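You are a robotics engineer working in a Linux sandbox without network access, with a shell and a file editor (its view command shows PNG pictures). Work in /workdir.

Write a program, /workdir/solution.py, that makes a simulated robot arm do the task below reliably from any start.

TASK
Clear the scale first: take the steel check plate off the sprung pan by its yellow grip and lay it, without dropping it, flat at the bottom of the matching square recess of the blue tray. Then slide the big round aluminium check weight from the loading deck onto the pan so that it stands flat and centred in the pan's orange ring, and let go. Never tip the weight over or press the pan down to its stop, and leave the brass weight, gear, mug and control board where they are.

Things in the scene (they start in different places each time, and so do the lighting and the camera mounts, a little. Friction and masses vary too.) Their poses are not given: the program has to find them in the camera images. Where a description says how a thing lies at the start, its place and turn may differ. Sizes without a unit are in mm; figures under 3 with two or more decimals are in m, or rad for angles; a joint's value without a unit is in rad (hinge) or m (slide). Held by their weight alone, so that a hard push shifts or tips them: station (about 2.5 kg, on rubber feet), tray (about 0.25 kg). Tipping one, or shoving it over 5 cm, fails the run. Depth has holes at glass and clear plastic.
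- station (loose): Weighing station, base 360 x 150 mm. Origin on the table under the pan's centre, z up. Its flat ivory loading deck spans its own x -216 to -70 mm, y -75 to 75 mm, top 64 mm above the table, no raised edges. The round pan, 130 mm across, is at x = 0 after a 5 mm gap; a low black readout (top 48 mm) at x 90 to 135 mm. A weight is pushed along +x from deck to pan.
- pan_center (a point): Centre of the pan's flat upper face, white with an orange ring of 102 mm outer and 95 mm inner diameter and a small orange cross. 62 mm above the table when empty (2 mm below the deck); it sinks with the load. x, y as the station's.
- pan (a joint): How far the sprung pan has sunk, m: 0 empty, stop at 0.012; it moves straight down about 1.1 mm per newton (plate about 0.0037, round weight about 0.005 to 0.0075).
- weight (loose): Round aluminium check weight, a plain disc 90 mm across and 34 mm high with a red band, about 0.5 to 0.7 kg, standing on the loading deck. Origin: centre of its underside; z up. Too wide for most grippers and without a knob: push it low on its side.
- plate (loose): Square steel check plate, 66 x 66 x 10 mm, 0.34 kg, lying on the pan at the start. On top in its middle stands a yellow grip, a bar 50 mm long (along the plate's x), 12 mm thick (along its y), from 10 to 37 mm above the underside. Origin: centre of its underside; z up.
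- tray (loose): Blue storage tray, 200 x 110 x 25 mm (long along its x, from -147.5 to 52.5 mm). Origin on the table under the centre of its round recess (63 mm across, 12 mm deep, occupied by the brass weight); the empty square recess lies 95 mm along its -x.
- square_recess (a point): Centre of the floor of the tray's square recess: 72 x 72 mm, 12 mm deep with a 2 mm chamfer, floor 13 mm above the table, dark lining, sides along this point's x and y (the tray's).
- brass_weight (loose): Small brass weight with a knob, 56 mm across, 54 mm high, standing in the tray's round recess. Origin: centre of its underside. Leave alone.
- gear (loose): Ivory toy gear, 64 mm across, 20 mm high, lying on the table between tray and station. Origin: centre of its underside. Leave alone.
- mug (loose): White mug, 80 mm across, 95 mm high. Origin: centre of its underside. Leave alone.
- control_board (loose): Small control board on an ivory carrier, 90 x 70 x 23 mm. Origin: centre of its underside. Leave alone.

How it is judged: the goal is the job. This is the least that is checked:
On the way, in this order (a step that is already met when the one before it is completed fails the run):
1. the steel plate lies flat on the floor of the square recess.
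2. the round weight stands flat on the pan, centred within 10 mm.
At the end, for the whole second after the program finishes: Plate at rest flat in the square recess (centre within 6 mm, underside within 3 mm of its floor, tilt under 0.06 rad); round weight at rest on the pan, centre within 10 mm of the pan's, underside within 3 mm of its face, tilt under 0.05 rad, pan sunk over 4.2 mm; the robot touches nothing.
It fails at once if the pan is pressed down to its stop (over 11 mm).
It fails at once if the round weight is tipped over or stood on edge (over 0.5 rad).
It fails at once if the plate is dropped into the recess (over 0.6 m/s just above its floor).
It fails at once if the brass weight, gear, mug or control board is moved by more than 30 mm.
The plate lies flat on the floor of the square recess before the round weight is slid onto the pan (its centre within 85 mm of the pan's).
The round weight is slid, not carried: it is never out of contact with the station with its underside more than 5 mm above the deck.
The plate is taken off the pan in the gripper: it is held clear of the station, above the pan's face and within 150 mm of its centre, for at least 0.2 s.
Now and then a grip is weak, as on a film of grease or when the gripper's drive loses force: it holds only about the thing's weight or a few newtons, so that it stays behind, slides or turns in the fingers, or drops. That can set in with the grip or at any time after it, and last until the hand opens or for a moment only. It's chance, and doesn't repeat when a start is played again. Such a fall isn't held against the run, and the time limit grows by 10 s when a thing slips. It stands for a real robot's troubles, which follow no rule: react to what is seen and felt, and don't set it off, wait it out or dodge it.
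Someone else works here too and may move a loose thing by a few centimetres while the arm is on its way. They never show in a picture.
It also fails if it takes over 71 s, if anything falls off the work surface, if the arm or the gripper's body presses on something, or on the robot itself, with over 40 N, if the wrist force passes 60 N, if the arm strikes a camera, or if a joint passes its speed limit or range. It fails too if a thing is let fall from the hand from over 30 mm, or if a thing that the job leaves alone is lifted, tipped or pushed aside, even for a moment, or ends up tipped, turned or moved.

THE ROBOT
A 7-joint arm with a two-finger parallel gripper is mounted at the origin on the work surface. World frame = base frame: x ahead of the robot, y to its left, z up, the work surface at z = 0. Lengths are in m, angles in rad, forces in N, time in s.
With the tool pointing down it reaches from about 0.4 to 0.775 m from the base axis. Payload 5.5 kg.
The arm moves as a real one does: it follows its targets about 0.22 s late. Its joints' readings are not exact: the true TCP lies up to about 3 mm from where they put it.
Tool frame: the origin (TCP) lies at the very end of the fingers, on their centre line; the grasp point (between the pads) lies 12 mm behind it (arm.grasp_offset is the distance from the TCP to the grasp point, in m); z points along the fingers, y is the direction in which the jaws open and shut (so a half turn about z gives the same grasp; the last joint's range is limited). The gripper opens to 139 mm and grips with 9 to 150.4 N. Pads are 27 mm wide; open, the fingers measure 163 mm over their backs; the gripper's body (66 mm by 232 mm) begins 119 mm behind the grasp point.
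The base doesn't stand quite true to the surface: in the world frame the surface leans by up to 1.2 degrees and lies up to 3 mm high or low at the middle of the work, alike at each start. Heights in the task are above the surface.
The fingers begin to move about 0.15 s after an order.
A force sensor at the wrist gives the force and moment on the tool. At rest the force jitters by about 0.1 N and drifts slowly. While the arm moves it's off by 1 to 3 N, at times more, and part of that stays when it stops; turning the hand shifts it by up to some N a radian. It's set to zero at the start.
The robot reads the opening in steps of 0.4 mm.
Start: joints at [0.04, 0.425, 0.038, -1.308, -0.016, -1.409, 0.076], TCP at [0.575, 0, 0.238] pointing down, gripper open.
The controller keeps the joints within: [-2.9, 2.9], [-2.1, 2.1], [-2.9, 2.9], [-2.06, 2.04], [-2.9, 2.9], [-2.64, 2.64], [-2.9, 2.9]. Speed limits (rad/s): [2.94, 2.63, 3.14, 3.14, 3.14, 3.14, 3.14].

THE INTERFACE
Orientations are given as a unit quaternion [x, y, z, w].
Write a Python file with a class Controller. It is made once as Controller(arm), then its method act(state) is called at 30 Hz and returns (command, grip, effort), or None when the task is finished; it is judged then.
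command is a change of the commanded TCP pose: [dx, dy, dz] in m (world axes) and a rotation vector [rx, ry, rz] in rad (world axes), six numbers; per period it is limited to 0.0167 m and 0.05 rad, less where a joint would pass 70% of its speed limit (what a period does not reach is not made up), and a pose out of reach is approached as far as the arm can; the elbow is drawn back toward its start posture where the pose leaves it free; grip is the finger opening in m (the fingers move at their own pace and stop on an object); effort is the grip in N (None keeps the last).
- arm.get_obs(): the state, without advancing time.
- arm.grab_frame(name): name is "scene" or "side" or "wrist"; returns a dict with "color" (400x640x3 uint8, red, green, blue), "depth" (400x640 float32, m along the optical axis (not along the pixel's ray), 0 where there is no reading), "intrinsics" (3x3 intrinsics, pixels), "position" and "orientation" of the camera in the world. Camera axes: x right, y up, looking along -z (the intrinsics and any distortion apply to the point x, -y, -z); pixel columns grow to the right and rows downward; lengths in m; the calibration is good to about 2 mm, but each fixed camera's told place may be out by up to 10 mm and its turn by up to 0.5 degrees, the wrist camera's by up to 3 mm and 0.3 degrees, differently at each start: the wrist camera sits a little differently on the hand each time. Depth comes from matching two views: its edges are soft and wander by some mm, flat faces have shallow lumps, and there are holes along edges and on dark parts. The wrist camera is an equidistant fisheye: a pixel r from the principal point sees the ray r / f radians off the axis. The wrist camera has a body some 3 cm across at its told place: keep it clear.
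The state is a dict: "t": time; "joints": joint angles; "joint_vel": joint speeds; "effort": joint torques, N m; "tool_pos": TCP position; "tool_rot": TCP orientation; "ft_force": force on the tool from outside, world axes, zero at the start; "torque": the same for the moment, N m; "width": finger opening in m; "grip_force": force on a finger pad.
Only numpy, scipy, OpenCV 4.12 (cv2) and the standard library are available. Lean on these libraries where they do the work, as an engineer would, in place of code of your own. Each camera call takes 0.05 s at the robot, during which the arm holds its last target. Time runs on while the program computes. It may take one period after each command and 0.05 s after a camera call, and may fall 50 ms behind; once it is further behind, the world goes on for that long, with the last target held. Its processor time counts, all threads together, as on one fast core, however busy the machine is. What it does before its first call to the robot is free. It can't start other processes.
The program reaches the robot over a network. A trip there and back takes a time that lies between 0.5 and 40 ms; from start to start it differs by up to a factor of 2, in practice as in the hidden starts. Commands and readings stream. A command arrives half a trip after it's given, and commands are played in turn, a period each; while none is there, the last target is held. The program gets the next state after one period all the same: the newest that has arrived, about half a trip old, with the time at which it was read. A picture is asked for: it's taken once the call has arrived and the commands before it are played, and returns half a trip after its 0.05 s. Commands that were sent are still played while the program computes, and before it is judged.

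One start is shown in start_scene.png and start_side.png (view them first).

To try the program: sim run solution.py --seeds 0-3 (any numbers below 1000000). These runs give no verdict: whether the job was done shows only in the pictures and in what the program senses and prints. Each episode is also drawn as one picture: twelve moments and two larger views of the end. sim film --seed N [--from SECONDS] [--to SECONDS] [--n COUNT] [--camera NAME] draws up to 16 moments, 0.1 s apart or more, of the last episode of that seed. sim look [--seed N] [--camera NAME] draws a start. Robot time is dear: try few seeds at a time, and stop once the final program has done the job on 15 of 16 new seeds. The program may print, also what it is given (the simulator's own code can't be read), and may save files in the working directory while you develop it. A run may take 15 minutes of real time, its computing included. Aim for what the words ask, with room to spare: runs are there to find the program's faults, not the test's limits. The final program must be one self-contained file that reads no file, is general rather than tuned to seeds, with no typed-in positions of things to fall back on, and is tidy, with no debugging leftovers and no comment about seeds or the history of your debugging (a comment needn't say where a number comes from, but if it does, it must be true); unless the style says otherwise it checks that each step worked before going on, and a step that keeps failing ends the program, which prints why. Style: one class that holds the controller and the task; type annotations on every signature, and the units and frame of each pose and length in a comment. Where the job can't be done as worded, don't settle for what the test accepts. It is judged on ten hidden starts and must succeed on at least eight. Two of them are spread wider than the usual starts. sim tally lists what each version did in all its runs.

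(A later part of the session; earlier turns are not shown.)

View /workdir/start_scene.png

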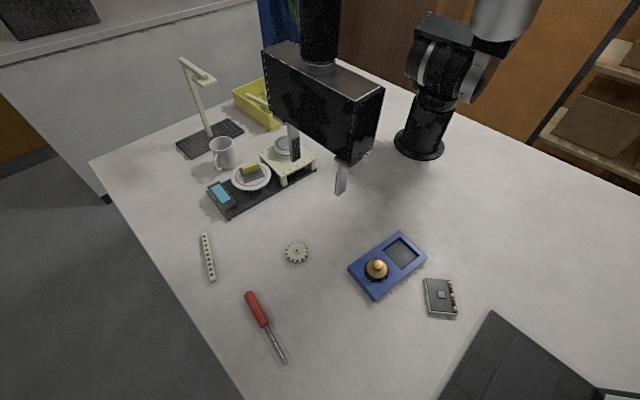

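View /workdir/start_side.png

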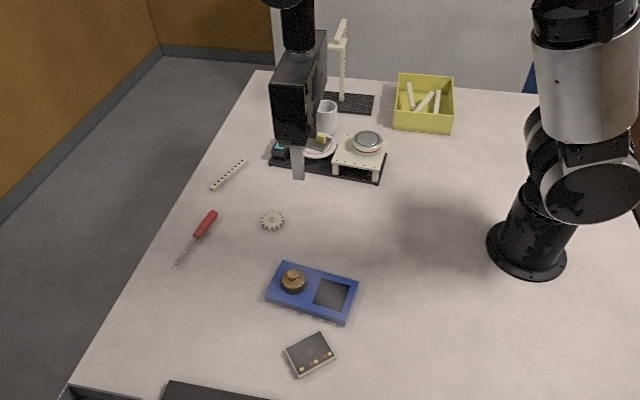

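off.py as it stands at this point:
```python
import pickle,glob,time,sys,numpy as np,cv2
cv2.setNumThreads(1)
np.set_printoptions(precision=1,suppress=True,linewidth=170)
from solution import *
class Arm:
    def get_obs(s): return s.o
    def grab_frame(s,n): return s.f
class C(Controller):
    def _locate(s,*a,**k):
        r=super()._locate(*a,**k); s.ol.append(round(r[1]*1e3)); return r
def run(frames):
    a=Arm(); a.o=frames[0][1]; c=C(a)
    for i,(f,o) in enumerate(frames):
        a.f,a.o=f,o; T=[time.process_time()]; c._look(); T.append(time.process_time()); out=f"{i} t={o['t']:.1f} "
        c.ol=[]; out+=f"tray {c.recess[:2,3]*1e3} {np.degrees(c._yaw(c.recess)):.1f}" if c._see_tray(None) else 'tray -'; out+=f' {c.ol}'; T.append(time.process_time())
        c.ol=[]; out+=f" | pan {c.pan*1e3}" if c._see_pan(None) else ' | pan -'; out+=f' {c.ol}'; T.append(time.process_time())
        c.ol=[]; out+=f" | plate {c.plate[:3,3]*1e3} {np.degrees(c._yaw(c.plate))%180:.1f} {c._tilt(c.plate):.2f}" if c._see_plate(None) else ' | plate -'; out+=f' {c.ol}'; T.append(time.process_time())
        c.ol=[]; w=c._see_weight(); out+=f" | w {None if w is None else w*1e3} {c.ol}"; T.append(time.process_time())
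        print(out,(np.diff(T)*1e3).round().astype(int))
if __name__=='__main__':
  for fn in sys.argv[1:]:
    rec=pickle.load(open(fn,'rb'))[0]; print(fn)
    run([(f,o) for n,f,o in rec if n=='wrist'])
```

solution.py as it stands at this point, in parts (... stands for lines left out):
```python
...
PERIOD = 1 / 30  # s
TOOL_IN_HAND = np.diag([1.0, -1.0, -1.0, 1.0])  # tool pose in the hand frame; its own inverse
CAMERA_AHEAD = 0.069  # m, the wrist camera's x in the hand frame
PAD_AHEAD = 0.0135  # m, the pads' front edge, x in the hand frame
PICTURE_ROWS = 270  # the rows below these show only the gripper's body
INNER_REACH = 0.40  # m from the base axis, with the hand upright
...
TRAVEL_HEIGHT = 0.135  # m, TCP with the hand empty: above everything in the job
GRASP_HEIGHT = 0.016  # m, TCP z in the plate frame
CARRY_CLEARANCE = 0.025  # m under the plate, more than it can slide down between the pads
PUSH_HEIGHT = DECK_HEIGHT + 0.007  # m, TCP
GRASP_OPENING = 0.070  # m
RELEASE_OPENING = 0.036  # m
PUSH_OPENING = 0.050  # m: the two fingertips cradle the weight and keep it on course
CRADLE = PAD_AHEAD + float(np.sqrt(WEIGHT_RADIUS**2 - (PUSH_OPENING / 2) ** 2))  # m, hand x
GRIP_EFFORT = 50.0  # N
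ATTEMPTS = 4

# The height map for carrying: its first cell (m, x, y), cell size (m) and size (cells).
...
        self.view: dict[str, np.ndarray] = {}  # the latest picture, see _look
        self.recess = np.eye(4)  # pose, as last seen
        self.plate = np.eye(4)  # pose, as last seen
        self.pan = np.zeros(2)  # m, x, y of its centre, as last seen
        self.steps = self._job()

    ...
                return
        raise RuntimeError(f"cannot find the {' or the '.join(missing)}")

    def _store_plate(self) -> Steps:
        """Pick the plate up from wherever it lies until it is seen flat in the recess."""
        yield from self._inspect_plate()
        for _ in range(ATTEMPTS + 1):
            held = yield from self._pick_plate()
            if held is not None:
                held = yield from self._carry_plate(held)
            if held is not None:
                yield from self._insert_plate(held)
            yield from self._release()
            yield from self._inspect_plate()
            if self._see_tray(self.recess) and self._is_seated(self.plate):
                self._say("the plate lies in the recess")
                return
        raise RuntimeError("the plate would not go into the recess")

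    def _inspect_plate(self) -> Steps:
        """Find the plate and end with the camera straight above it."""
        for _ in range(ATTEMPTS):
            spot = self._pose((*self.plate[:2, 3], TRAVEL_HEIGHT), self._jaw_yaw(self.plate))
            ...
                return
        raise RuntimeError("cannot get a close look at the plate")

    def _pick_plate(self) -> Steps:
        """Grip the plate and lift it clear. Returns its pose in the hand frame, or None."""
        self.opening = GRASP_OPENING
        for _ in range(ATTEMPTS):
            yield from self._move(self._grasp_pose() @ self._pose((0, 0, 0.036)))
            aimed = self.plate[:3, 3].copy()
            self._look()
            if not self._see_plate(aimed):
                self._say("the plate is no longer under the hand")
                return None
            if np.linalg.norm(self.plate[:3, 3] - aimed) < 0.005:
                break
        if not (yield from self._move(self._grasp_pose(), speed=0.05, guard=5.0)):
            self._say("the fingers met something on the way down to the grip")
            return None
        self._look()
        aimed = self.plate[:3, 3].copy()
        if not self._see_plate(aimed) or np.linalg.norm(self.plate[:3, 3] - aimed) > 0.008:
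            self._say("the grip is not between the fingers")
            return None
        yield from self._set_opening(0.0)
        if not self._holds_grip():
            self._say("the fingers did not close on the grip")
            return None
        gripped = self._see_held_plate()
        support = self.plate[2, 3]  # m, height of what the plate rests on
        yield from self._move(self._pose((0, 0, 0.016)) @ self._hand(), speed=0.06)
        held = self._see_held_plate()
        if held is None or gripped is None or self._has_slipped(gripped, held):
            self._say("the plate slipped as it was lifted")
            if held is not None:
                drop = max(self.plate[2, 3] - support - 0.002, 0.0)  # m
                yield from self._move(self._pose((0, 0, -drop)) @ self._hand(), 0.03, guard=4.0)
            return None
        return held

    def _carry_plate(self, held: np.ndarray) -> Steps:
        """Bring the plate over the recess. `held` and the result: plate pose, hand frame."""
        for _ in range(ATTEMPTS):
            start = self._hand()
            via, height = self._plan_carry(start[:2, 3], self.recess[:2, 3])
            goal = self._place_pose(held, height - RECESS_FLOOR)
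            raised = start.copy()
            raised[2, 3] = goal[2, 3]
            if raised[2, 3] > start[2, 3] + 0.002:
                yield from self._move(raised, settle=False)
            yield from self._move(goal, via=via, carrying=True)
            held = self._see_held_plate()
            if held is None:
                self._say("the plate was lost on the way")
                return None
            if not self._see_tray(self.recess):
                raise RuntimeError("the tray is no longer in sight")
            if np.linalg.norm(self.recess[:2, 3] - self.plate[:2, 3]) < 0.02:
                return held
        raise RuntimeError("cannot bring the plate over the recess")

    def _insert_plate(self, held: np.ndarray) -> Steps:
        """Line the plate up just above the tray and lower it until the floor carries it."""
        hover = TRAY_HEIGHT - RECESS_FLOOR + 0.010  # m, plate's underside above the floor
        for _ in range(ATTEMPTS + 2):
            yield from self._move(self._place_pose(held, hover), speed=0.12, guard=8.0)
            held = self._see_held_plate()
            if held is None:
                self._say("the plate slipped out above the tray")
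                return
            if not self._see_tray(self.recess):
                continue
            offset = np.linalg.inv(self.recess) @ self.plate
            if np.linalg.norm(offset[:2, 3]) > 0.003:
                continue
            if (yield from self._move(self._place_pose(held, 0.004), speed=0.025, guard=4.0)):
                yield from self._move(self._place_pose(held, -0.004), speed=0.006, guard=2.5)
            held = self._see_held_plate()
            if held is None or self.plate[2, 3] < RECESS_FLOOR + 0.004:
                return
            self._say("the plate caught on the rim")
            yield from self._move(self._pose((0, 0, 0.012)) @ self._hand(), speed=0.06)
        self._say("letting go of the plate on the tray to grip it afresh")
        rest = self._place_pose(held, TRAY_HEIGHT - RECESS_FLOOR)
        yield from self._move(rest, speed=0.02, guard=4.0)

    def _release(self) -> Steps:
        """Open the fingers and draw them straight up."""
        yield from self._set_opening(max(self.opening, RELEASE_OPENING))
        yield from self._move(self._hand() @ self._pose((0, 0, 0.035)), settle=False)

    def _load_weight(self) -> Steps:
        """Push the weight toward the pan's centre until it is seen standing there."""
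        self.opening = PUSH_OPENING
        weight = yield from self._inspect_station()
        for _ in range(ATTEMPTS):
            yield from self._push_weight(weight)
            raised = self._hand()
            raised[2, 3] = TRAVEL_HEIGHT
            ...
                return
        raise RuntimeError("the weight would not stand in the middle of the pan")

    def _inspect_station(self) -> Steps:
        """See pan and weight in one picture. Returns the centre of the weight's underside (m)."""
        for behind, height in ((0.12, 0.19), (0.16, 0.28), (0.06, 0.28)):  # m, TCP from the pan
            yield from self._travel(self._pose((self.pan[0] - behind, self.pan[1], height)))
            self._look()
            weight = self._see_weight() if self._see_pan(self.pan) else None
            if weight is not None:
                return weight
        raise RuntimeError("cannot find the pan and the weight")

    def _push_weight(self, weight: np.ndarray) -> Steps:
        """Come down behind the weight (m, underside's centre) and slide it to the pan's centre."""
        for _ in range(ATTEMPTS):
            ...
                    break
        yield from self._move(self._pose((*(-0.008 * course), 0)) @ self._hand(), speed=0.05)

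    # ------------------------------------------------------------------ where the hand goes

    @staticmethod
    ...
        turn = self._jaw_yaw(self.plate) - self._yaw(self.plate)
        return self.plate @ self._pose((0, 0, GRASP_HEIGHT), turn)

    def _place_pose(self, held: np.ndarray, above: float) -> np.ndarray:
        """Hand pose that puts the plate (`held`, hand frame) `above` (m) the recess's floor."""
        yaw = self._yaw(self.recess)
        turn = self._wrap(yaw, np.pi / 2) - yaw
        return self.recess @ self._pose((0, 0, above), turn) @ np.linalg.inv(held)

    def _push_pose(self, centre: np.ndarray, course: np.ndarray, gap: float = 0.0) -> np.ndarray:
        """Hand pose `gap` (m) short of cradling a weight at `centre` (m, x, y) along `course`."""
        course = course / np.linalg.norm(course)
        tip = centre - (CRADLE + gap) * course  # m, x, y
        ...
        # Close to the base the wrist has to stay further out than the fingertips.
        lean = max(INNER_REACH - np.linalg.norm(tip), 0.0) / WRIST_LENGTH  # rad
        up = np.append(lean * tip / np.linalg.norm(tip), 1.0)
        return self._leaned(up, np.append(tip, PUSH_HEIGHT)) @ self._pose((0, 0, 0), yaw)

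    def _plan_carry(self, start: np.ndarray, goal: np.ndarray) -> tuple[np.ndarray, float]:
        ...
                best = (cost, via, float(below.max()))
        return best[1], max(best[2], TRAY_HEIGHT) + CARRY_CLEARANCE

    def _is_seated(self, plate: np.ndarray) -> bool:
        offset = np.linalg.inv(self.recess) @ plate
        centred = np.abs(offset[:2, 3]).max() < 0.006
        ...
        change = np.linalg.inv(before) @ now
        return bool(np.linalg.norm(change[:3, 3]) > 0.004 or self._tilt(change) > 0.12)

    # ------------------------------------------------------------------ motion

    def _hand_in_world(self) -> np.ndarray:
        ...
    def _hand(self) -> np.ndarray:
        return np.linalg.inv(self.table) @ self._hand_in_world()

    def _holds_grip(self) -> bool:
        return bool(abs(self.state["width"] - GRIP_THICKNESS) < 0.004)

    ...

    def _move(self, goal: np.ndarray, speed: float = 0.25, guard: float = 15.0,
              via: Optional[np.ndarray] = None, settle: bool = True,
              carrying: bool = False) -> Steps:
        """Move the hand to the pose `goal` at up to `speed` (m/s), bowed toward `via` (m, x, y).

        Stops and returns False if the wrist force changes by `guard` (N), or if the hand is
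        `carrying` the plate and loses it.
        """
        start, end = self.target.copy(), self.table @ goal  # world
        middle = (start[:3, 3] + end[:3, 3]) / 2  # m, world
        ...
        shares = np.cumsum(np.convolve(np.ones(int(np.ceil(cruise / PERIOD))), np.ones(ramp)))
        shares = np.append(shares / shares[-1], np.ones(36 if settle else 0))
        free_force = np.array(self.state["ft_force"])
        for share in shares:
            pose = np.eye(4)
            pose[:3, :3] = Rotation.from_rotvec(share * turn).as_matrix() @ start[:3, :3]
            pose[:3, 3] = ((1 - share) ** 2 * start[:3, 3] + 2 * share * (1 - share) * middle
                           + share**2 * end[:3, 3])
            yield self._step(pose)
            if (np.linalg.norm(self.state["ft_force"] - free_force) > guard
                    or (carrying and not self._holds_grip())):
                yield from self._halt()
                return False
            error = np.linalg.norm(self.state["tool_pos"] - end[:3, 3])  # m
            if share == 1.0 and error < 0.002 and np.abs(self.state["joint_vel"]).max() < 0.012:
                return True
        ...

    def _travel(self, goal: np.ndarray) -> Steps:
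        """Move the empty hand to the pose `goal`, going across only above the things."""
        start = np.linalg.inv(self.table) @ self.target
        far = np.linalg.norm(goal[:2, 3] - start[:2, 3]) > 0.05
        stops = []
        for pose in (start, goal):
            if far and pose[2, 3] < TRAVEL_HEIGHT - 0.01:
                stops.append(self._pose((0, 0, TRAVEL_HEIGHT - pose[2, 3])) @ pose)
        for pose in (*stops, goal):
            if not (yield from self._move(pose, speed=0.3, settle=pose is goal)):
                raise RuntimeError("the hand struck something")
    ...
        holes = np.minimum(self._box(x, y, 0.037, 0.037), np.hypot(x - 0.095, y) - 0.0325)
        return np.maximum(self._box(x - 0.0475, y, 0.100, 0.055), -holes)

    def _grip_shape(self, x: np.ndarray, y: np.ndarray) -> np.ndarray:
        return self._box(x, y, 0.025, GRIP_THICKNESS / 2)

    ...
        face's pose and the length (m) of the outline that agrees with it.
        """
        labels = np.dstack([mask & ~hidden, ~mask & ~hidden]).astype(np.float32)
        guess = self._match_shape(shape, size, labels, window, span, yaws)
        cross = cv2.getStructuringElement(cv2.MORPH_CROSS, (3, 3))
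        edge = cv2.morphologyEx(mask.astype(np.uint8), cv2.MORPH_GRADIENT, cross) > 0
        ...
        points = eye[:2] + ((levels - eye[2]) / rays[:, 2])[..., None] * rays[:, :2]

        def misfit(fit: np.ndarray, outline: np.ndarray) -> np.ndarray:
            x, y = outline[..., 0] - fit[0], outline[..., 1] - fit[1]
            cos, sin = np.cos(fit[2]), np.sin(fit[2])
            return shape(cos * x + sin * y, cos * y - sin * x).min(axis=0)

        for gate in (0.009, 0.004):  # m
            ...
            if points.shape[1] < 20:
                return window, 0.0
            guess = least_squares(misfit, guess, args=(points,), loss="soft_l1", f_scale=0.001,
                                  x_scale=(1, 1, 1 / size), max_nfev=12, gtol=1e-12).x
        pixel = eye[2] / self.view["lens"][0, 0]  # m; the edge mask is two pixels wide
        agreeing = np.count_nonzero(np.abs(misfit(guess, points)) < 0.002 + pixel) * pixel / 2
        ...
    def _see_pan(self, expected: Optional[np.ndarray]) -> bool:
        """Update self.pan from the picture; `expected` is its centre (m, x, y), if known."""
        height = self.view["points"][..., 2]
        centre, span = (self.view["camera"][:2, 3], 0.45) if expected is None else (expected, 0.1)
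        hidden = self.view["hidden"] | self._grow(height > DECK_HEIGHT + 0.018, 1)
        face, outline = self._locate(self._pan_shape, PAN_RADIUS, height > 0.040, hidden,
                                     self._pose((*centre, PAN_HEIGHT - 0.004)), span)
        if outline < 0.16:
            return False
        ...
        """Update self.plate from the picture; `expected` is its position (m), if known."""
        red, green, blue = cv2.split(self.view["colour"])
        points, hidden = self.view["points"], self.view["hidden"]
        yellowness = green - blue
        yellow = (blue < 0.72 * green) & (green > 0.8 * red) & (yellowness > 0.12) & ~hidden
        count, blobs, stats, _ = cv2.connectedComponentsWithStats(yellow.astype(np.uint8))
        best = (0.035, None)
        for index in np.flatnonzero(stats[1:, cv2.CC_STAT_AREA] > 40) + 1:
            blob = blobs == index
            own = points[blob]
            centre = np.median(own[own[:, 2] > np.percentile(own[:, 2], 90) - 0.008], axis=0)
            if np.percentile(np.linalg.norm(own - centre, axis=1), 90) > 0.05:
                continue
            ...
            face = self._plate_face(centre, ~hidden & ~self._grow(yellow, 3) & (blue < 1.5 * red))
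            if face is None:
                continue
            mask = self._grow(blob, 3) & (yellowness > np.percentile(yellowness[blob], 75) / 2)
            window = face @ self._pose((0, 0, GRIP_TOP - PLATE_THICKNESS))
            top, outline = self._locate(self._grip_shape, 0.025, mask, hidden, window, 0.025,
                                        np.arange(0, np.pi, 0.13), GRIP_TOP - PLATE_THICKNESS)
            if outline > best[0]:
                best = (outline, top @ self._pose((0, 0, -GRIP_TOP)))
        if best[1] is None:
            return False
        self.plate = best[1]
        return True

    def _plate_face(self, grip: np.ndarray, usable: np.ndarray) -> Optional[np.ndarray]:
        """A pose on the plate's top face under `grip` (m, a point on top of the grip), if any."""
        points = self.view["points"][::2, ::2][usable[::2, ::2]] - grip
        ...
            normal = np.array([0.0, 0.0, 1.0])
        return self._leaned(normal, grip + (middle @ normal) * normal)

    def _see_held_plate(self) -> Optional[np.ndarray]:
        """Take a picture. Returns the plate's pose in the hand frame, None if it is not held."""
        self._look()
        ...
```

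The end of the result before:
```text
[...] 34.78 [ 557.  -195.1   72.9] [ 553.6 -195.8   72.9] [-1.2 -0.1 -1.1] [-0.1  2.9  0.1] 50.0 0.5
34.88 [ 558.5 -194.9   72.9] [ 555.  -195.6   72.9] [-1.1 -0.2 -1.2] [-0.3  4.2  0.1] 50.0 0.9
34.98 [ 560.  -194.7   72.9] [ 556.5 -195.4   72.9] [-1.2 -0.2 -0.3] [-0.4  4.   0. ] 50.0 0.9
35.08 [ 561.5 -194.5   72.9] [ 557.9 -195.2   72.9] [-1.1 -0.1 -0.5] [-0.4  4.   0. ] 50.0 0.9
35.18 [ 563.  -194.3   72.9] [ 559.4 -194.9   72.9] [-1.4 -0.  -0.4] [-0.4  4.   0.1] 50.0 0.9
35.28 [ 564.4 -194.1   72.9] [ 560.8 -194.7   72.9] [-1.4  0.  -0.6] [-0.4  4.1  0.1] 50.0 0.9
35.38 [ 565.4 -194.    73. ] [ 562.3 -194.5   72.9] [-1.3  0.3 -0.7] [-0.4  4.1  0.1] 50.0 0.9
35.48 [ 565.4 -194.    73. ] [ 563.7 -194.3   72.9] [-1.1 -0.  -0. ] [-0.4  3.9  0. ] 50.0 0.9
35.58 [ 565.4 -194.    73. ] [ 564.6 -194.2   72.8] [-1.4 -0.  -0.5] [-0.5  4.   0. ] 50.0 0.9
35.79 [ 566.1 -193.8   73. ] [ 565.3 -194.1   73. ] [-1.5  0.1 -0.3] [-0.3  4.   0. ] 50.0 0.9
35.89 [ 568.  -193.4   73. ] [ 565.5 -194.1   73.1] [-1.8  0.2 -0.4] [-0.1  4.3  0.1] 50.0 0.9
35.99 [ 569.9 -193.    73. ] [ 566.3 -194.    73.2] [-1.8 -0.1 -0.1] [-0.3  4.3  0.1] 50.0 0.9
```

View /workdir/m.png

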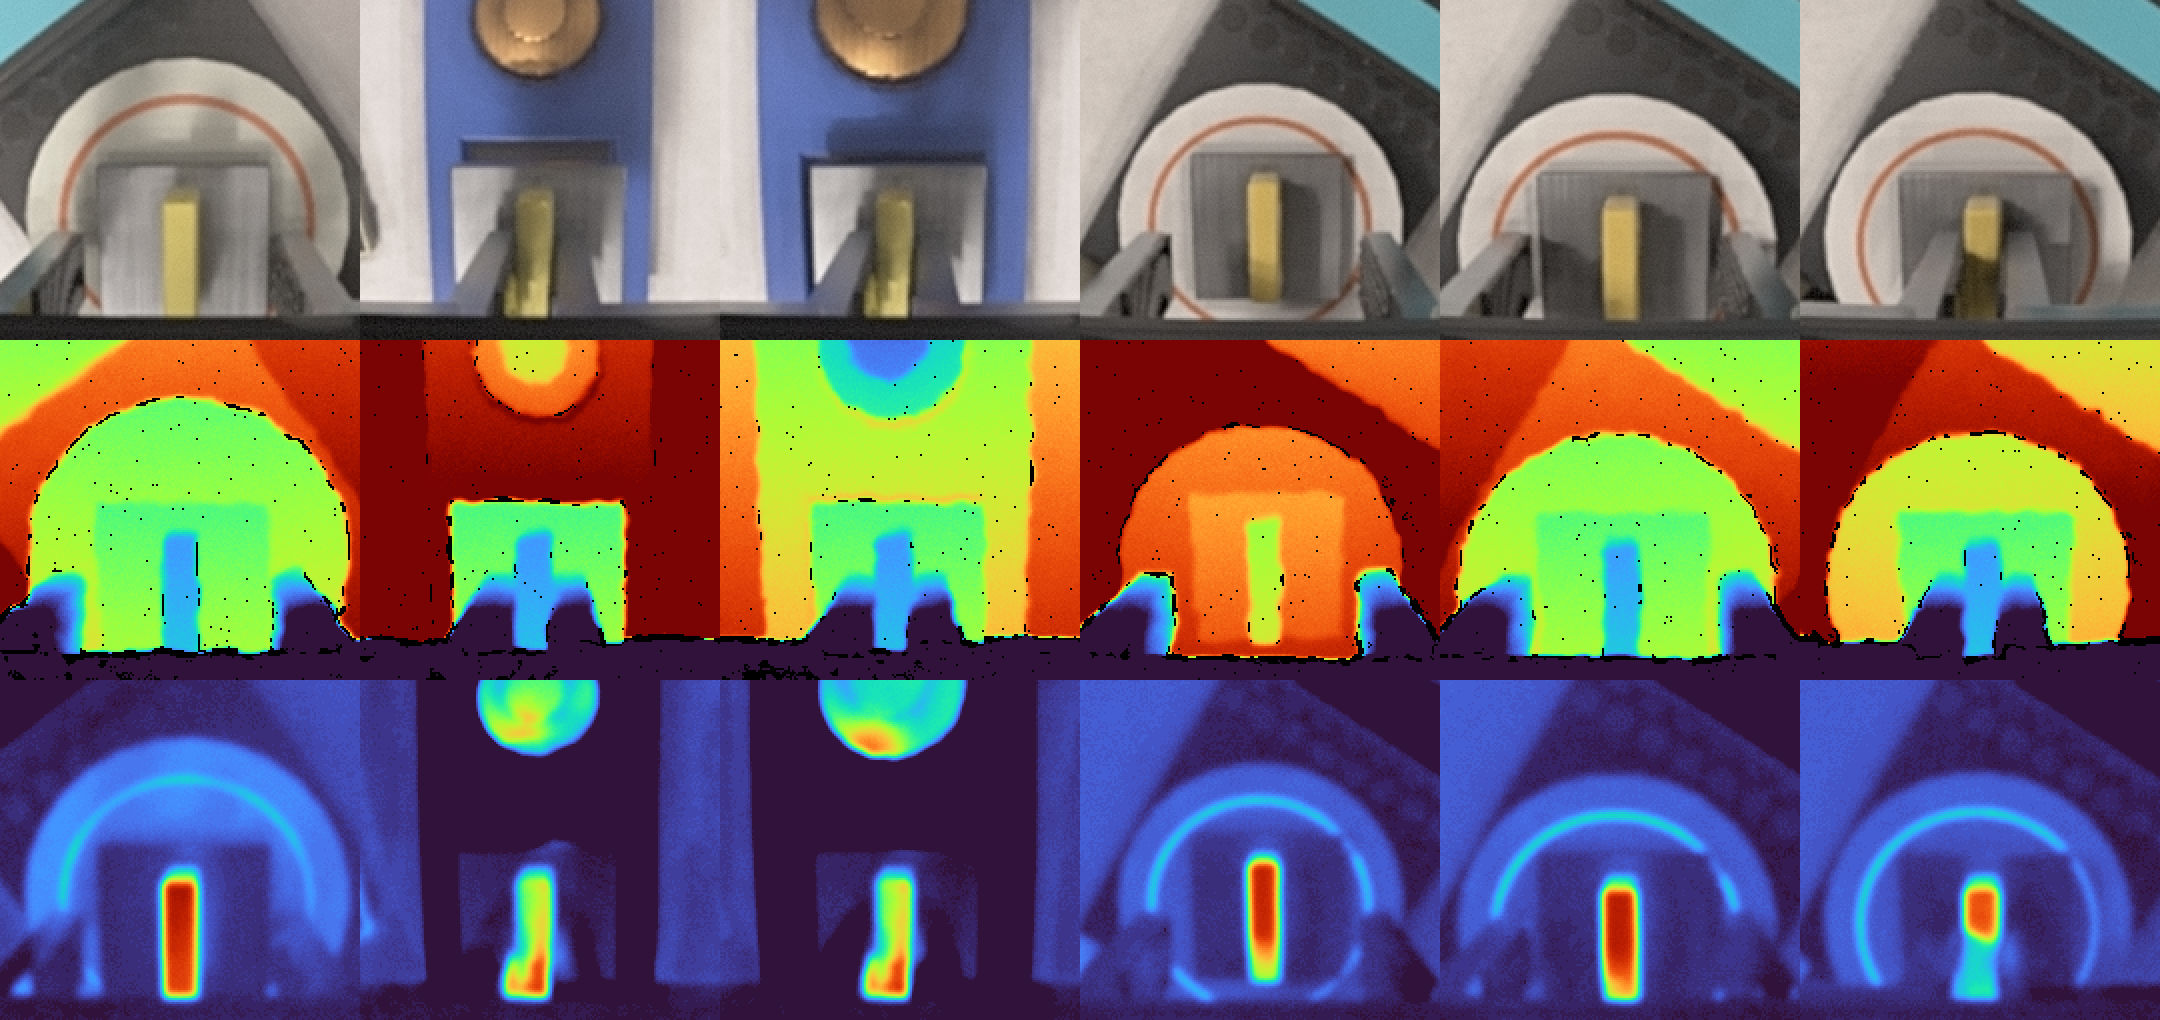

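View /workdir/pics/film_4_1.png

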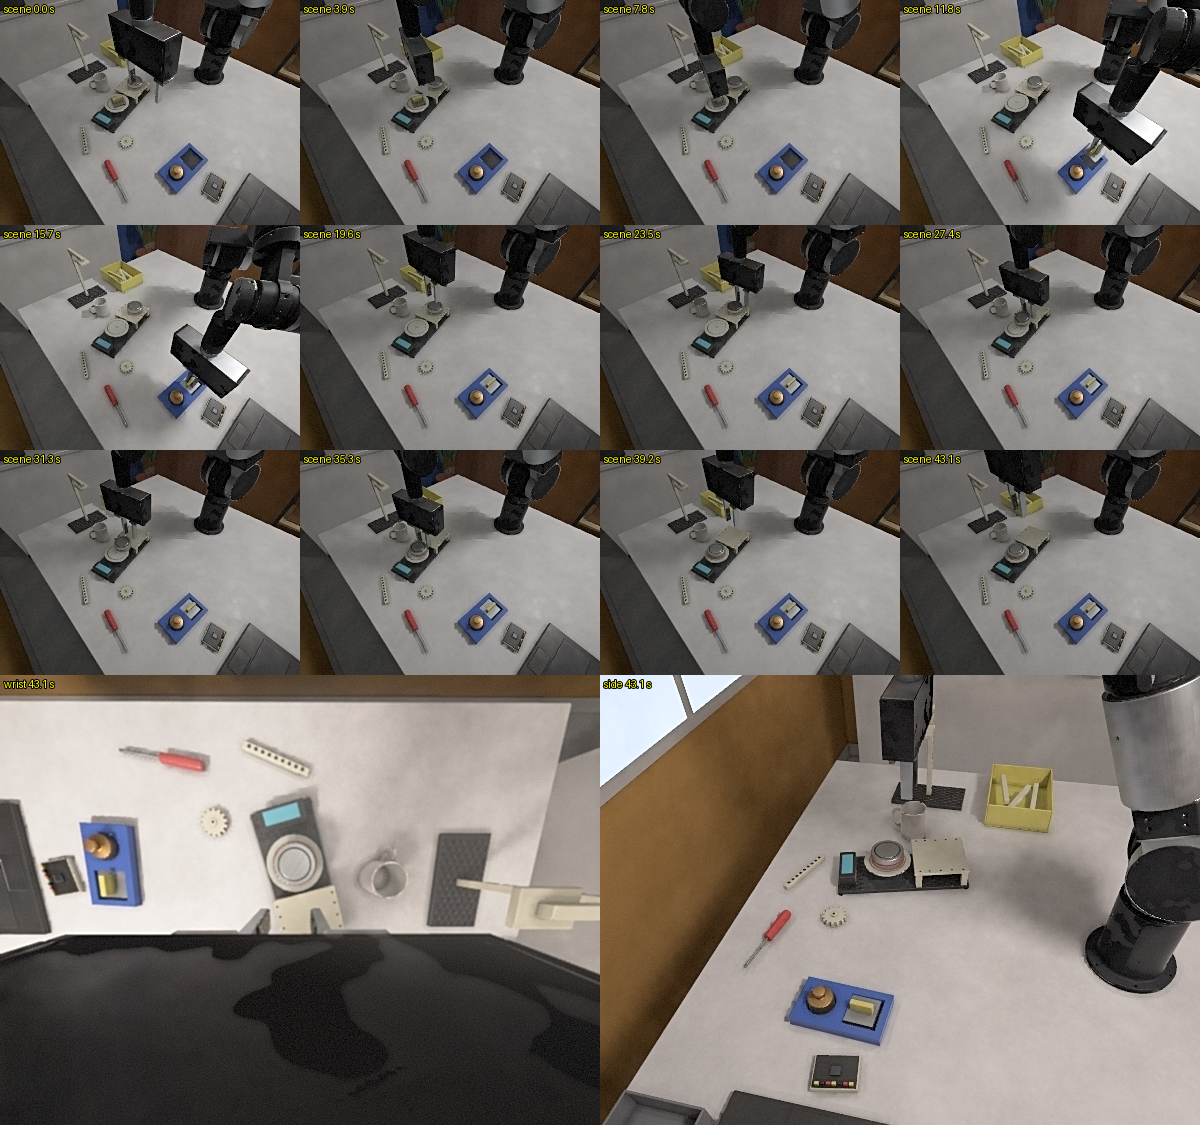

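```bash
cd /workdir; cat > ed.py <<'E'
s=open('solution.py').read()
def rep(a,b):
    global s
    assert s.count(a)==1,(s.count(a),a)
    s=s.replace(a,b)
def between(a,b,new):
    global s
    i=s.index(a); j=s.index(b,i) if b else len(s)
    s=s[:i]+new+s[j:]
def done(): open('solution.py','w').write(s)
E
python3 - <<'E'
from ed import *
rep("PAD_AHEAD = 0.0135  # m, the pads' front edge, x in the hand frame","FINGER_AHEAD = 0.009  # m, the fingertips' front edge, x in the hand frame")
rep("CRADLE = PAD_AHEAD","CRADLE = FINGER_AHEAD")
rep("PUSH_HEIGHT = DECK_HEIGHT + 0.007  # m, TCP","PUSH_HEIGHT = DECK_HEIGHT + 0.006  # m, TCP as the push begins\nPUSH_CEILING = DECK_HEIGHT + 0.016  # m, the highest the TCP rides up the weight's side")
rep('''GRASP_OPENING = 0.070  # m
RELEASE_OPENING = 0.036  # m
''','''GRASP_OPENING = 0.042  # m: the open fingers stay within the plate's outline
''')
rep("GRIP_EFFORT = 50.0","GRIP_EFFORT = 40.0")
rep("ATTEMPTS = 4","ATTEMPTS = 5")
rep("        self.pan = np.zeros(2)","        self.held = np.eye(4)  # pose of the gripped plate in the hand frame, as last seen\n        self.pan = np.zeros(2)")
between("    def _store_plate","    def _inspect_plate",'''    def _store_plate(self) -> Steps:
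        """Pick the plate up from wherever it lies until it is seen flat in the recess."""
        yield from self._inspect_plate()
        for _ in range(ATTEMPTS):
            if (yield from self._pick_plate()) and (yield from self._carry_plate()):
                yield from self._insert_plate()
            yield from self._release()
            yield from self._inspect_plate()
            if self._see_tray(self.recess) and self._is_seated():
                self._say("the plate lies in the recess")
                return
        raise RuntimeError("the plate would not go into the recess")

''')
rep("and end with the camera straight above it","and end with a close look at it")
between("    def _pick_plate","    def _inspect_station",'''    def _pick_plate(self) -> Steps:
        """Grip the plate and lift it clear. Returns whether it came along firmly."""
        # Stages: height (m) of the hand above the grasp, speed (m/s), force guard (N).
        for above, speed, guard in ((0.030, 0.2, 15.0), (0.0, 0.05, 4.0)):
            aimed = self.plate[:3, 3].copy()  # m
            goal = self._grasp_pose() @ self._pose((0, 0, above))
            if not (yield from self._move(goal, speed, guard)):
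                self._say("the fingers met something on the way down to the grip")
                return False
            self._look()
            if not self._see_plate(aimed) or np.linalg.norm(self.plate[:3, 3] - aimed) > 0.006:
                self._say("the plate has been moved")
                return False
        self.held = np.linalg.inv(self._hand()) @ self.plate
        yield from self._set_opening(0.0)
        if not self._check_grip():
            self._say("the fingers did not close on the grip")
            return False
        gripped, support = self.held, self.plate[2, 3]  # support: m, height of what it lies on
        yield from self._move(self._pose((0, 0, 0.014)) @ self._hand(), speed=0.05)
        if not self._check_grip():
            self._say("the plate slipped out as it was lifted")
            return False
        slip = np.linalg.inv(gripped) @ self.held
        if np.linalg.norm(slip[:3, 3]) > 0.004 or self._tilt(slip) > 0.12:
            self._say("the plate slid in the fingers as it was lifted")
            drop = max(self.plate[2, 3] - support - 0.002, 0.0)  # m
            yield from self._move(self._pose((0, 0, -drop)) @ self._hand(), 0.015, guard=3.0)
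            return False
        return True

    def _carry_plate(self) -> Steps:
        """Bring the plate over the recess. Returns whether it is still in the hand."""
        for _ in range(ATTEMPTS):
            start = self._hand()
            via, height = self._plan_carry(start[:2, 3], self.recess[:2, 3])
            goal = self._place_pose(height - RECESS_FLOOR)
            rise = max(goal[2, 3] - start[2, 3], 0.0)  # m
            if (yield from self._move(self._pose((0, 0, rise)) @ start, 0.12, settle=rise > 0.03)):
                yield from self._move(goal, via=via, carrying=True)
            if not self._check_grip():
                self._say("the plate slipped out on the way")
                return False
            if not (self._see_tray(self.recess) or self._see_tray(None)):
                raise RuntimeError("the tray is no longer in sight")
            if np.linalg.norm(self.recess[:2, 3] - self.plate[:2, 3]) < 0.01:
                return True
        raise RuntimeError("cannot bring the plate over the recess")

    def _insert_plate(self) -> Steps:
        """Line the plate up just above the tray and lower it until the floor carries it."""
        rim = TRAY_HEIGHT - RECESS_FLOOR  # m above the floor
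        for _ in range(ATTEMPTS):
            yield from self._move(self._place_pose(rim + 0.007), speed=0.1, guard=8.0)
            if not self._check_grip():
                self._say("the plate slipped out above the tray")
                return
            if not self._see_tray(self.recess):
                continue
            if np.linalg.norm(self.recess[:2, 3] - self.plate[:2, 3]) > 0.002:
                continue
            # The arm is stiff, so it meets the rim or the floor only at a crawl.
            if (yield from self._move(self._place_pose(0.003), speed=0.009, guard=3.0)):
                yield from self._move(self._place_pose(-0.003), speed=0.004, guard=2.0)
            if not self._check_grip() or self.plate[2, 3] < RECESS_FLOOR + 0.004:
                return
            self._say("the plate stopped short of the floor")
            yield from self._move(self._pose((0, 0, 0.010)) @ self._hand(), speed=0.05)
        self._say("setting the plate down on the tray to grip it afresh")
        yield from self._move(self._place_pose(rim), speed=0.009, guard=3.0)

    def _release(self) -> Steps:
        """Open the fingers and draw them out along their length."""
        self.plate[:2, 3] = self._hand()[:2, 3]  # held or fallen, it is about here
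        yield from self._set_opening(GRASP_OPENING)
        yield from self._move(self._hand() @ self._pose((0, 0, 0.030)), 0.15, settle=False)

    def _load_weight(self) -> Steps:
        """Push the weight toward the pan's centre until it is seen standing there."""
        self.opening = PUSH_OPENING
        weight = yield from self._inspect_station()
        for _ in range(ATTEMPTS):
            if (yield from self._get_behind_weight(weight)):
                yield from self._push_weight(weight)
            weight = yield from self._inspect_station()
            error = float(np.linalg.norm(weight[:2] - self.pan))  # m
            sunk = PAN_HEIGHT - weight[2]  # m
            self._say(f"weight {error * 1e3:.1f} mm off centre, pan sunk {sunk * 1e3:.1f} mm")
            if error < 0.004 and sunk > 0.003:
                return
        raise RuntimeError("the weight would not stand in the middle of the pan")

''')
rep("weight = self._see_weight() if self._see_pan(self.pan) else None","found = self._see_pan(self.pan) or self._see_pan(None)\n            weight = self._see_weight() if found else None")
between("    def _push_weight","    # ------------------------------------------------------------------ where",'''    def _get_behind_weight(self, weight: np.ndarray) -> Steps:
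        """Come down behind the `weight` (m, underside's centre). Returns whether it stayed put."""
        start = self._push_pose(weight[:2], self.pan - weight[:2], PUSH_HEIGHT, gap=0.014)
        yield from self._travel(self._pose((0, 0, WEIGHT_THICKNESS + 0.004)) @ start)
        if self._is_weight_at(weight):
            if not (yield from self._move(start, speed=0.05, guard=4.0)):
                self._say("the fingers met something on the way down behind the weight")
                return False
            if self._is_weight_at(weight):
                return True
        self._say("the weight has been moved")
        return False

    def _push_weight(self, weight: np.ndarray) -> Steps:
        """Slide the `weight` (m, underside's centre) to the pan's centre, then back off."""
        pan = self.pan.copy()  # m, x, y
        course = (pan - weight[:2]) / np.linalg.norm(pan - weight[:2])
        unloaded = self.state["ft_force"][2]  # N, world z
        bias = np.zeros(2)  # m, x, y: the weight as seen, less where the cradle should hold it
        # Stages: distance left to the pan's centre (m), speed (m/s). The weight tips onto the
        # pan 70 mm short of the centre and its rear edge steps down off the deck 25 mm short.
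        for left, speed in ((0.085, 0.05), (0.040, 0.03), (0.012, 0.015), (0.0, 0.02)):
            if (self.pan - weight[:2]) @ course < left + 0.001:
                continue
            aim = self.pan - left * course  # m, x, y
            height = min(self._commanded()[2, 3] + 0.001, PUSH_CEILING)  # m
            goal = self._push_pose(aim - bias, course, height)
            if not (yield from self._move(goal, speed, guard=12.0, ride_above=unloaded + 0.7)):
                self._say("the weight is stuck")
                break
            self._look()
            self._see_pan(self.pan)
            seen = self._see_weight()
            weight = np.append(aim, weight[2]) if seen is None else seen
            bias += weight[:2] - aim
            if np.linalg.norm(bias) > 0.015 or np.linalg.norm(self.pan - pan) > 0.010:
                self._say("the weight or the station is off course")
                break
        back_off = self._pose((*(-0.010 * course), 0.001))
        yield from self._move(back_off @ self._commanded(), speed=0.05)

    def _is_weight_at(self, weight: np.ndarray) -> bool:
        """Take a picture and compare it with `weight` (m, underside's centre)."""
        self._look()
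        seen = self._see_weight()
        return seen is not None and bool(np.linalg.norm(seen[:2] - weight[:2]) < 0.006)

    def _check_grip(self) -> bool:
        """Take a picture; if the plate is in the hand, update self.held and self.plate."""
        self._look()
        if not self._holds_grip():
            return False
        hand = self._hand()
        if self._see_plate(hand[:3, 3]):
            self.held = np.linalg.inv(hand) @ self.plate
        self.held = self.held @ self._pose((0, 0, 0), -self._yaw(self.held))  # the pads square it
        self.plate = hand @ self.held
        return True

''')
rep('''    def _place_pose(self, held: np.ndarray, above: float) -> np.ndarray:
        """Hand pose that puts the plate (`held`, hand frame) `above` (m) the recess's floor."""''','''    def _place_pose(self, above: float) -> np.ndarray:
        """Hand pose that holds the plate square and level, `above` (m) the recess's floor."""''')
rep("np.linalg.inv(held)","np.linalg.inv(self.held)")
rep('''    def _push_pose(self, centre: np.ndarray, course: np.ndarray, gap: float = 0.0) -> np.ndarray:
        """Hand pose `gap` (m) short of cradling a weight at `centre` (m, x, y) along `course`."""''','''    def _push_pose(self, centre: np.ndarray, course: np.ndarray, height: float,
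                   gap: float = 0.0) -> np.ndarray:
        """Hand pose at `height` (m), `gap` (m) short of cradling a weight at `centre` (m, x, y)."""''')
rep("np.append(tip, PUSH_HEIGHT)","np.append(tip, height)")
between("    def _is_seated","    # ------------------------------------------------------------------ motion",'''    def _is_seated(self) -> bool:
        offset = np.linalg.inv(self.recess) @ self.plate  # the plate's pose, recess frame
        centred = np.linalg.norm(offset[:2, 3]) < 0.005
        return bool(centred and abs(offset[2, 3]) < 0.0025 and self._tilt(offset) < 0.06)

''')
rep('''    def _holds_grip(self)''','''    def _commanded(self) -> np.ndarray:
        return np.linalg.inv(self.table) @ self.target

    def _holds_grip(self)''')
rep("start = np.linalg.inv(self.table) @ self.target\n        far = np.linalg.norm(goal[:2, 3] - start[:2, 3]) > 0.05\n        stops = []\n        for pose in (start, goal):\n            if far and pose[2, 3] < TRAVEL_HEIGHT - 0.01:\n                stops.append(self._pose((0, 0, TRAVEL_HEIGHT - pose[2, 3])) @ pose)\n",
"stops = [self._pose((0, 0, TRAVEL_HEIGHT - pose[2, 3])) @ pose\n                 for pose in (self._commanded(), goal) if pose[2, 3] < TRAVEL_HEIGHT - 0.01]\n")
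rep("carrying: bool = False) -> Steps:","carrying: bool = False, ride_above: float = np.inf) -> Steps:")
rep('''`carrying` the plate and loses it.
''','''`carrying` the plate and loses it. While the upward wrist force is over `ride_above` (N)
        the hand gives way upward, so that the pads' friction cannot press a pushed thing down.
''')
rep('''        for share in shares:
            pose = np.eye(4)
''','''        ride, headroom = 0.0, max(PUSH_CEILING - goal[2, 3], 0.0)  # m
        for share in shares:
            pressing = max(self.state["ft_force"][2] - ride_above, 0.0)  # N
            ride = min(ride + RIDE_GAIN * pressing * PERIOD, headroom)
            pose = np.eye(4)
''')
rep('''            yield self._step(pose)
''','''            pose[2, 3] += ride
            yield self._step(pose)
''')
rep('self.state["tool_pos"] - end[:3, 3])  # m','self.state["tool_pos"] - pose[:3, 3])  # m')
rep("GRIP_EFFORT = 40.0  # N","RIDE_GAIN = 0.0015  # m/s upward for each N with which the fingers press the weight down\nGRIP_EFFORT = 40.0  # N")
# perception
rep('''    def _grip_shape(''','''    def _plate_shape(self, x: np.ndarray, y: np.ndarray) -> np.ndarray:
        return self._box(x, y, 0.033, 0.033)

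    def _grip_shape(''')
rep('''            x, y = outline[..., 0] - fit[0], outline[..., 1] - fit[1]
''','''            """`fit` is x, y (m), yaw (rad) and how far (m) the mask bleeds beyond the shape."""
            x, y = outline[..., 0] - fit[0], outline[..., 1] - fit[1]
''')
rep("return shape(cos * x + sin * y, cos * y - sin * x).min(axis=0)","distances = shape(cos * x + sin * y, cos * y - sin * x).min(axis=0)\n            return distances - np.clip(fit[3], -0.002, 0.002)")
rep("guess = self._match_shape(shape, size, labels, window, span, yaws)","guess = np.append(self._match_shape(shape, size, labels, window, span, yaws), 0.0)")
rep("x_scale=(1, 1, 1 / size)","x_scale=(1, 1, 1 / size, 1)")
rep('''(expected, 0.1)
        hidden = self.view["hidden"] | self._grow(height > DECK_HEIGHT + 0.018, 1)
        face, outline = self._locate(self._pan_shape, PAN_RADIUS, height > 0.040, hidden,
''','''(expected, 0.05)
        hidden = self.view["hidden"]
        face, outline = self._locate(self._pan_shape, PAN_RADIUS, height > 0.040, hidden,
''')
rep("best = (0.035, None)","best = (0.12 if expected is None else 0.04, None)  # agreeing outline (m), pose")
rep("count, blobs, stats, _","_, blobs, stats, _")
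rep('''        yellowness = green - blue
        yellow = (blue < 0.72 * green) & (green > 0.8 * red) & (yellowness > 0.12) & ~hidden''','''        yellow = (blue < 0.72 * green) & (green > 0.8 * red) & (green - blue > 0.08) & ~hidden''')
rep('''            blob = blobs == index
            own = points[blob]
''','''            own = points[blobs == index]
''')
between("            mask = self._grow(blob, 3)","        if best[1] is None",'''            fit = self._fit_plate(face)
            if fit[0] > best[0]:
                best = fit
''')
rep('''    def _plate_face(''','''    def _fit_plate(self, face: np.ndarray) -> tuple[float, np.ndarray]:
        """Agreeing outline (m) and pose of the plate, given a pose on its top `face`.

        The grip's outline places it; the square's, where it stands out, refines that.
        """
        hidden = self.view["hidden"]
        above = (self.view["points"] - face[:3, 3]) @ face[:3, 2]  # m, over the face
        rise = GRIP_TOP - PLATE_THICKNESS  # m
        top, outline = self._locate(self._grip_shape, 0.025, above > rise / 2, hidden,
                                    face @ self._pose((0, 0, rise)), 0.025,
                                    np.arange(0, np.pi, 0.13), wall=rise / 2)
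        face = top @ self._pose((0, 0, -rise))
        square, edge = self._locate(self._plate_shape, 0.045, above > -0.005, hidden, face,
                                    0.004, wall=0.005)
        if outline > 0.02 and edge > 0.08:
            face, outline = square, outline + edge
        return outline, face @ self._pose((0, 0, -PLATE_THICKNESS))

    def _plate_face(''')
between("\n    def _see_held_plate",None,"")
done()
E
python3 - <<'E'
s=open('/workdir/devtail.py').read()
i=s.index("    def _see_held_plate"); j=s.index("    def _move")
s=s[:i]+'''    def _check_grip(s):
        r=super()._check_grip(); s.n(f"held {r} {s.f(s.held)} w {s.state['width']:.4f} gf {s.state['grip_force']:.1f}"); return r
'''+s[j:]
open('/workdir/devtail.py','w').write(s)
E
OMP_NUM_THREADS=1 python3 off.py data/*.pkl | cut -c1-190
```

```text
data/p0_11834.pkl
0 t=0.2 tray [567.  278.8] -3.4 [712] | pan [ 621.4 -179.3] [328] | plate [ 613.9 -176.4   58.6] 160.1 0.00 [101, 219] | w None [18] [ 46 143  67  79  28]
1 t=2.1 tray [565.3 278.9] -3.1 [737] | pan [ 620.6 -179.6] [335] | plate [ 614.6 -177.1   58.6] 160.4 0.00 [105, 221] | w [ 465.1 -210.7   65.2] [231, 232] [ 10 125  60  86  56]
2 t=4.0 tray [566.1 280. ] -3.2 [733] | pan [ 620.7 -178.7] [254] | plate [ 614.3 -176.8   58.4] 158.7 0.00 [87, 151] | w [ 465.8 -210.7   65.3] [168, 165] [ 12 133  67  84  58]
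3 t=5.9 tray [566.3 280.1] -3.1 [871] | pan [ 620.9 -179. ] [232] | plate [ 614.5 -179.4   58.3] 161.8 0.00 [80, 141] | w None [46] [  9 139  57  93  37]
4 t=8.1 tray - [231] | pan [ 622.6 -180. ] [365] | plate [ 615.5 -176.5   58.7] 160.5 0.00 [109, 245] | w None [56] [ 10 132  70  78  34]
5 t=10.0 tray - [253] | pan - [102] | plate [ 614.5 -176.9   58.7] 159.5 0.00 [55, 135] | w [ 466.9 -211.3   65.3] [254, 253] [ 10 135  74  82  55]
data/p1_12145.pkl
0 t=0.2 tray [ 562.9 -148.9] -15.8 [677] | pan [596.  182.9] [289] | plate [600.1 181.2  58.3] 17.9 0.00 [100, 207] | w None [24] [ 29 134  62  88  31]
1 t=2.2 tray [ 562.2 -151.1] -15.6 [773] | pan [595.6 183.3] [317] | plate [600.1 179.5  58.1] 17.6 0.00 [100, 215] | w [466.7 218.7  64.7] [227, 228] [ 10 130  68  97  62]
2 t=4.0 tray [ 562.4 -143.6] -17.6 [439] | pan [595.1 183.8] [359] | plate [598.2 181.3  58.5] 17.6 0.00 [112, 238] | w [465.8 219.9  64.7] [250, 249] [ 12 140  67  95  54]
3 t=5.9 tray - [398] | pan [595.2 184.1] [369] | plate [599.3 182.3  58.3] 17.7 0.00 [4, 0, 109, 250] | w None [44] [ 12 133  67 164  31]
4 t=8.2 tray [ 564.5 -151.6] -15.8 [811] | pan [597.5 181.8] [217] | plate [601.4 181.8  58. ] 17.4 0.00 [72, 106] | w None [26] [ 13 140  62  82  31]
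5 t=10.0 tray [ 564.3 -152.8] -15.6 [645] | pan [597.1 180.9] [214] | plate [601.1 180.1  58.1] 18.8 0.00 [73, 138] | w [467.7 217.9  64.7] [158, 153] [ 11 127  59  85  59]
data/r214322581.pkl
0 t=1.4 tray [565.4 278.9] -3.1 [724] | pan [ 621.5 -179.6] [346] | plate [ 614.9 -177.8   58.5] 160.2 0.00 [105, 230] | w [ 465.4 -211.8   65.2] [228, 227] [ 23 138  59  87  54]
1 t=4.0 tray - [81] | pan [ 623.6 -178.9] [364] | plate [ 616.8 -175.3   58.6] 159.0 0.00 [118, 253] | w None [0] [ 11 114  59  70  25]
2 t=5.6 tray - [] | pan [ 624.  -178.9] [212] | plate [ 616.7 -175.5   58.7] 160.2 0.00 [111, 230] | w None [0] [11  3 62 83 29]
3 t=6.9 tray - [] | pan [ 624.3 -179.6] [199] | plate [ 617.  -175.5   58.7] 160.5 0.00 [81, 138, 10, 0] | w None [0] [ 14   6  75 195  31]
4 t=7.4 tray - [] | pan [ 623.5 -179.3] [235] | plate [ 617.8 -173.9   58.5] 160.2 0.00 [26, 144, 12, 0] | w None [8] [ 16   4  91 173  40]
5 t=8.3 tray - [] | pan [ 622.7 -178.6] [245] | plate [ 617.9 -174.    73.8] 159.5 0.00 [26, 142, 14, 0] | w None [51] [ 13   4  75 174  41]
6 t=11.7 tray [566.  281.2] -3.2 [646] | pan - [57] | plate [568.3 277.9  88.7] 176.3 0.00 [43, 59, 26, 140] | w None [0] [ 11 164  73 193  29]
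7 t=13.1 tray [566.8 281. ] -3.2 [588] | pan - [59] | plate [569.1 278.   35.4] 176.6 0.00 [27, 139] | w None [0] [ 10 146  61 115  26]
8 t=15.5 tray [566.6 280.8] -3.1 [628] | pan - [14] | plate - [25, 42] | w None [0] [ 11 150  67 105  28]
9 t=17.4 tray [566.1 280.8] -3.0 [895] | pan - [100] | plate [568.6 278.8  13. ] 176.3 0.00 [5, 6, 115, 213] | w None [0] [ 12 150  66 173  23]
10 t=20.7 tray - [342] | pan [ 623.  -179.9] [371] | plate - [66, 19] | w [ 464.1 -210.9   65.1] [152, 150] [ 10 130  65  96  61]
11 t=22.1 tray - [92] | pan - [93] | plate - [] | w [ 466.9 -212.6   65.2] [256, 255] [ 10 134  60   8  60]
12 t=23.4 tray - [] | pan - [78] | plate - [] | w [ 467.1 -212.6   65.2] [242, 241] [13  3 74  2 72]
13 t=25.6 tray - [] | pan [ 623.6 -181. ] [183] | plate - [] | w [ 529.6 -197.9   65.2] [201, 200] [13  4 75  3 56]
14 t=29.6 tray - [340] | pan [ 623.1 -179.8] [275] | plate - [77, 39] | w [ 571.4 -190.    63.9] [258, 258] [ 11 118  59  71  51]
15 t=30.8 tray - [184] | pan [ 623.1 -181. ] [273] | plate - [] | w [ 571.7 -191.3   64. ] [254, 254] [ 11 114  59   2  57]
16 t=32.0 tray - [101] | pan [ 623.3 -181. ] [215] | plate - [] | w [ 571.7 -191.5   64. ] [240, 240] [ 10 118  63   2  56]
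17 t=33.1 tray - [113] | pan [ 623. -181.] [262] | plate - [] | w [ 579.4 -187.9   63.2] [200, 200] [ 11 117  63   2  54]
18 t=35.7 tray - [] | pan [ 622.5 -181.2] [304] | plate - [] | w [ 611.3 -183.6   56.5] [196, 203] [11  3 59  2 55]
19 t=36.7 tray - [] | pan [ 623.1 -181.1] [310] | plate - [] | w [ 621.9 -181.3   56.6] [196, 203] [11  3 80  2 72]
20 t=39.2 tray - [330] | pan [ 621.8 -180. ] [357] | plate [569.3 262.6  13. ] 176.5 0.00 [45, 84] | w [ 621.  -180.1   56.1] [249, 255] [ 12 130  57  78  54]
21 t=40.3 tray - [362] | pan [ 621.7 -179.8] [361] | plate - [78, 54] | w [ 620.4 -179.6   56.1] [241, 236] [ 10 121  60  85  54]
22 t=41.7 tray - [376] | pan [ 622.2 -179.3] [364] | plate - [81, 58] | w [ 621.4 -179.8   56. ] [246, 250] [ 12 120  58  85  50]
data/r214322584.pkl
0 t=1.4 tray [ 562.6 -150.9] -15.5 [769] | pan [596.1 183. ] [326] | plate [600.3 180.5  58.4] 18.8 0.00 [103, 227] | w [466.2 219.   64.5] [219, 218] [ 22 129  61  85  53]
1 t=4.0 tray - [180] | pan [596.3 183.8] [346] | plate [599.8 181.4  58.2] 17.7 0.00 [115, 250, 46, 83] | w None [0] [ 10 121  69 193  26]
2 t=5.5 tray - [104] | pan [596.2 183.9] [188] | plate [599.8 181.1  58.2] 18.7 0.00 [113, 238] | w None [0] [ 11 131  61  88  23]
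3 t=6.8 tray - [91] | pan [597.  184.4] [170] | plate [600.2 181.9  58.2] 17.4 0.00 [78, 137] | w None [0] [ 11 130  59  80  23]
4 t=7.3 tray - [89] | pan [597.6 184.8] [209] | plate [600.1 181.3  58.2] 16.5 0.00 [22, 139] | w None [0] [ 12 128  58  91  27]
5 t=8.1 tray - [92] | pan [596.2 184.3] [217] | plate - [17, 136] | w None [52] [ 17 133  72  99  44]
6 t=9.7 tray - [159] | pan [596.7 184.2] [317] | plate [600.1 180.3  58.3] 17.7 0.00 [116, 253] | w None [22] [ 13 128  66  93  37]
7 t=10.7 tray - [103] | pan [596.1 183.9] [188] | plate [600.1 180.7  58.3] 17.8 0.00 [112, 237] | w None [0] [ 12 132  56  85  23]
8 t=11.9 tray - [92] | pan [596.9 184. ] [172] | plate [600.4 181.2  58.4] 17.5 0.00 [77, 140] | w None [0] [ 11 125  57  80  23]
9 t=12.4 tray - [92] | pan [597.2 184.6] [208] | plate - [19, 137] | w None [6] [ 10 119  58  77  30]
10 t=13.2 tray - [96] | pan [596.3 184.6] [219] | plate [600.4 181.5  73.5] 16.2 0.00 [22, 133] | w None [51] [ 11 124  56  78  35]
11 t=14.9 tray - [166] | pan [596.5 183.8] [316] | plate [600.3 180.3  58.3] 16.9 0.00 [114, 254, 48, 36] | w None [19] [ 11 124  63 161  31]
12 t=15.8 tray - [107] | pan [596.5 184. ] [187] | plate [600.6 180.7  58.3] 16.6 0.00 [114, 240] | w None [0] [ 11 123  61  85  24]
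13 t=17.1 tray - [97] | pan [598.3 185. ] [169] | plate [600.9 181.2  58.3] 16.9 0.00 [77, 136] | w None [0] [ 10 119  57  77  23]
14 t=17.6 tray - [96] | pan [597.4 184.8] [205] | plate - [15, 136] | w None [0] [ 12 119  58  76  24]
15 t=18.4 tray - [98] | pan [595.6 184.4] [218] | plate - [13, 134] | w None [50] [ 12 124  57  75  31]
16 t=20.0 tray - [167] | pan [596.4 184. ] [313] | plate [600.7 179.9  58.2] 16.7 0.00 [114, 254] | w None [13] [  9 125  62  88  29]
17 t=20.9 tray - [107] | pan [596.8 184.3] [182] | plate [600.8 180.   58.3] 16.5 0.00 [111, 235] | w None [0] [ 11 128  57  79  25]
18 t=22.1 tray - [92] | pan [596.3 184. ] [167] | plate [600.8 180.7  58.4] 15.5 0.00 [78, 138] | w None [0] [ 13 133  71  99  25]
19 t=22.7 tray - [89] | pan [596.8 184.6] [205] | plate [600.9 180.4  58.3] 14.9 0.00 [23, 137] | w None [7] [ 13 137  65  90  35]
20 t=23.5 tray - [98] | pan [596.  184.4] [218] | plate - [19, 134] | w None [46] [ 11 138  77  93  38]
21 t=25.1 tray - [159] | pan [596.1 183.7] [314] | plate [601.  179.2  58.2] 16.0 0.00 [115, 252, 50, 17] | w None [10] [ 11 137  73 210  34]
22 t=26.1 tray - [88] | pan [597.  184.3] [183] | plate [601.3 179.8  58.2] 16.2 0.00 [112, 238] | w None [0] [ 12 132  61  94  26]
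23 t=27.4 tray - [94] | pan [596.3 184.3] [168] | plate [601.3 180.1  58.3] 15.4 0.00 [77, 141] | w None [0] [ 11 143  64  87  26]
24 t=27.9 tray - [93] | pan [597.1 184.7] [207] | plate - [15, 136] | w None [0] [ 13 142  70  89  23]
25 t=28.7 tray - [102] | pan [595.9 184.5] [214] | plate - [12, 132, 11, 24] | w None [52] [ 12 133  57 163  35]
26 t=30.3 tray - [180] | pan [596.4 183.9] [310] | plate [601.6 179.   58.3] 15.4 0.00 [115, 255] | w None [0] [ 11 130  64  85  24]
```

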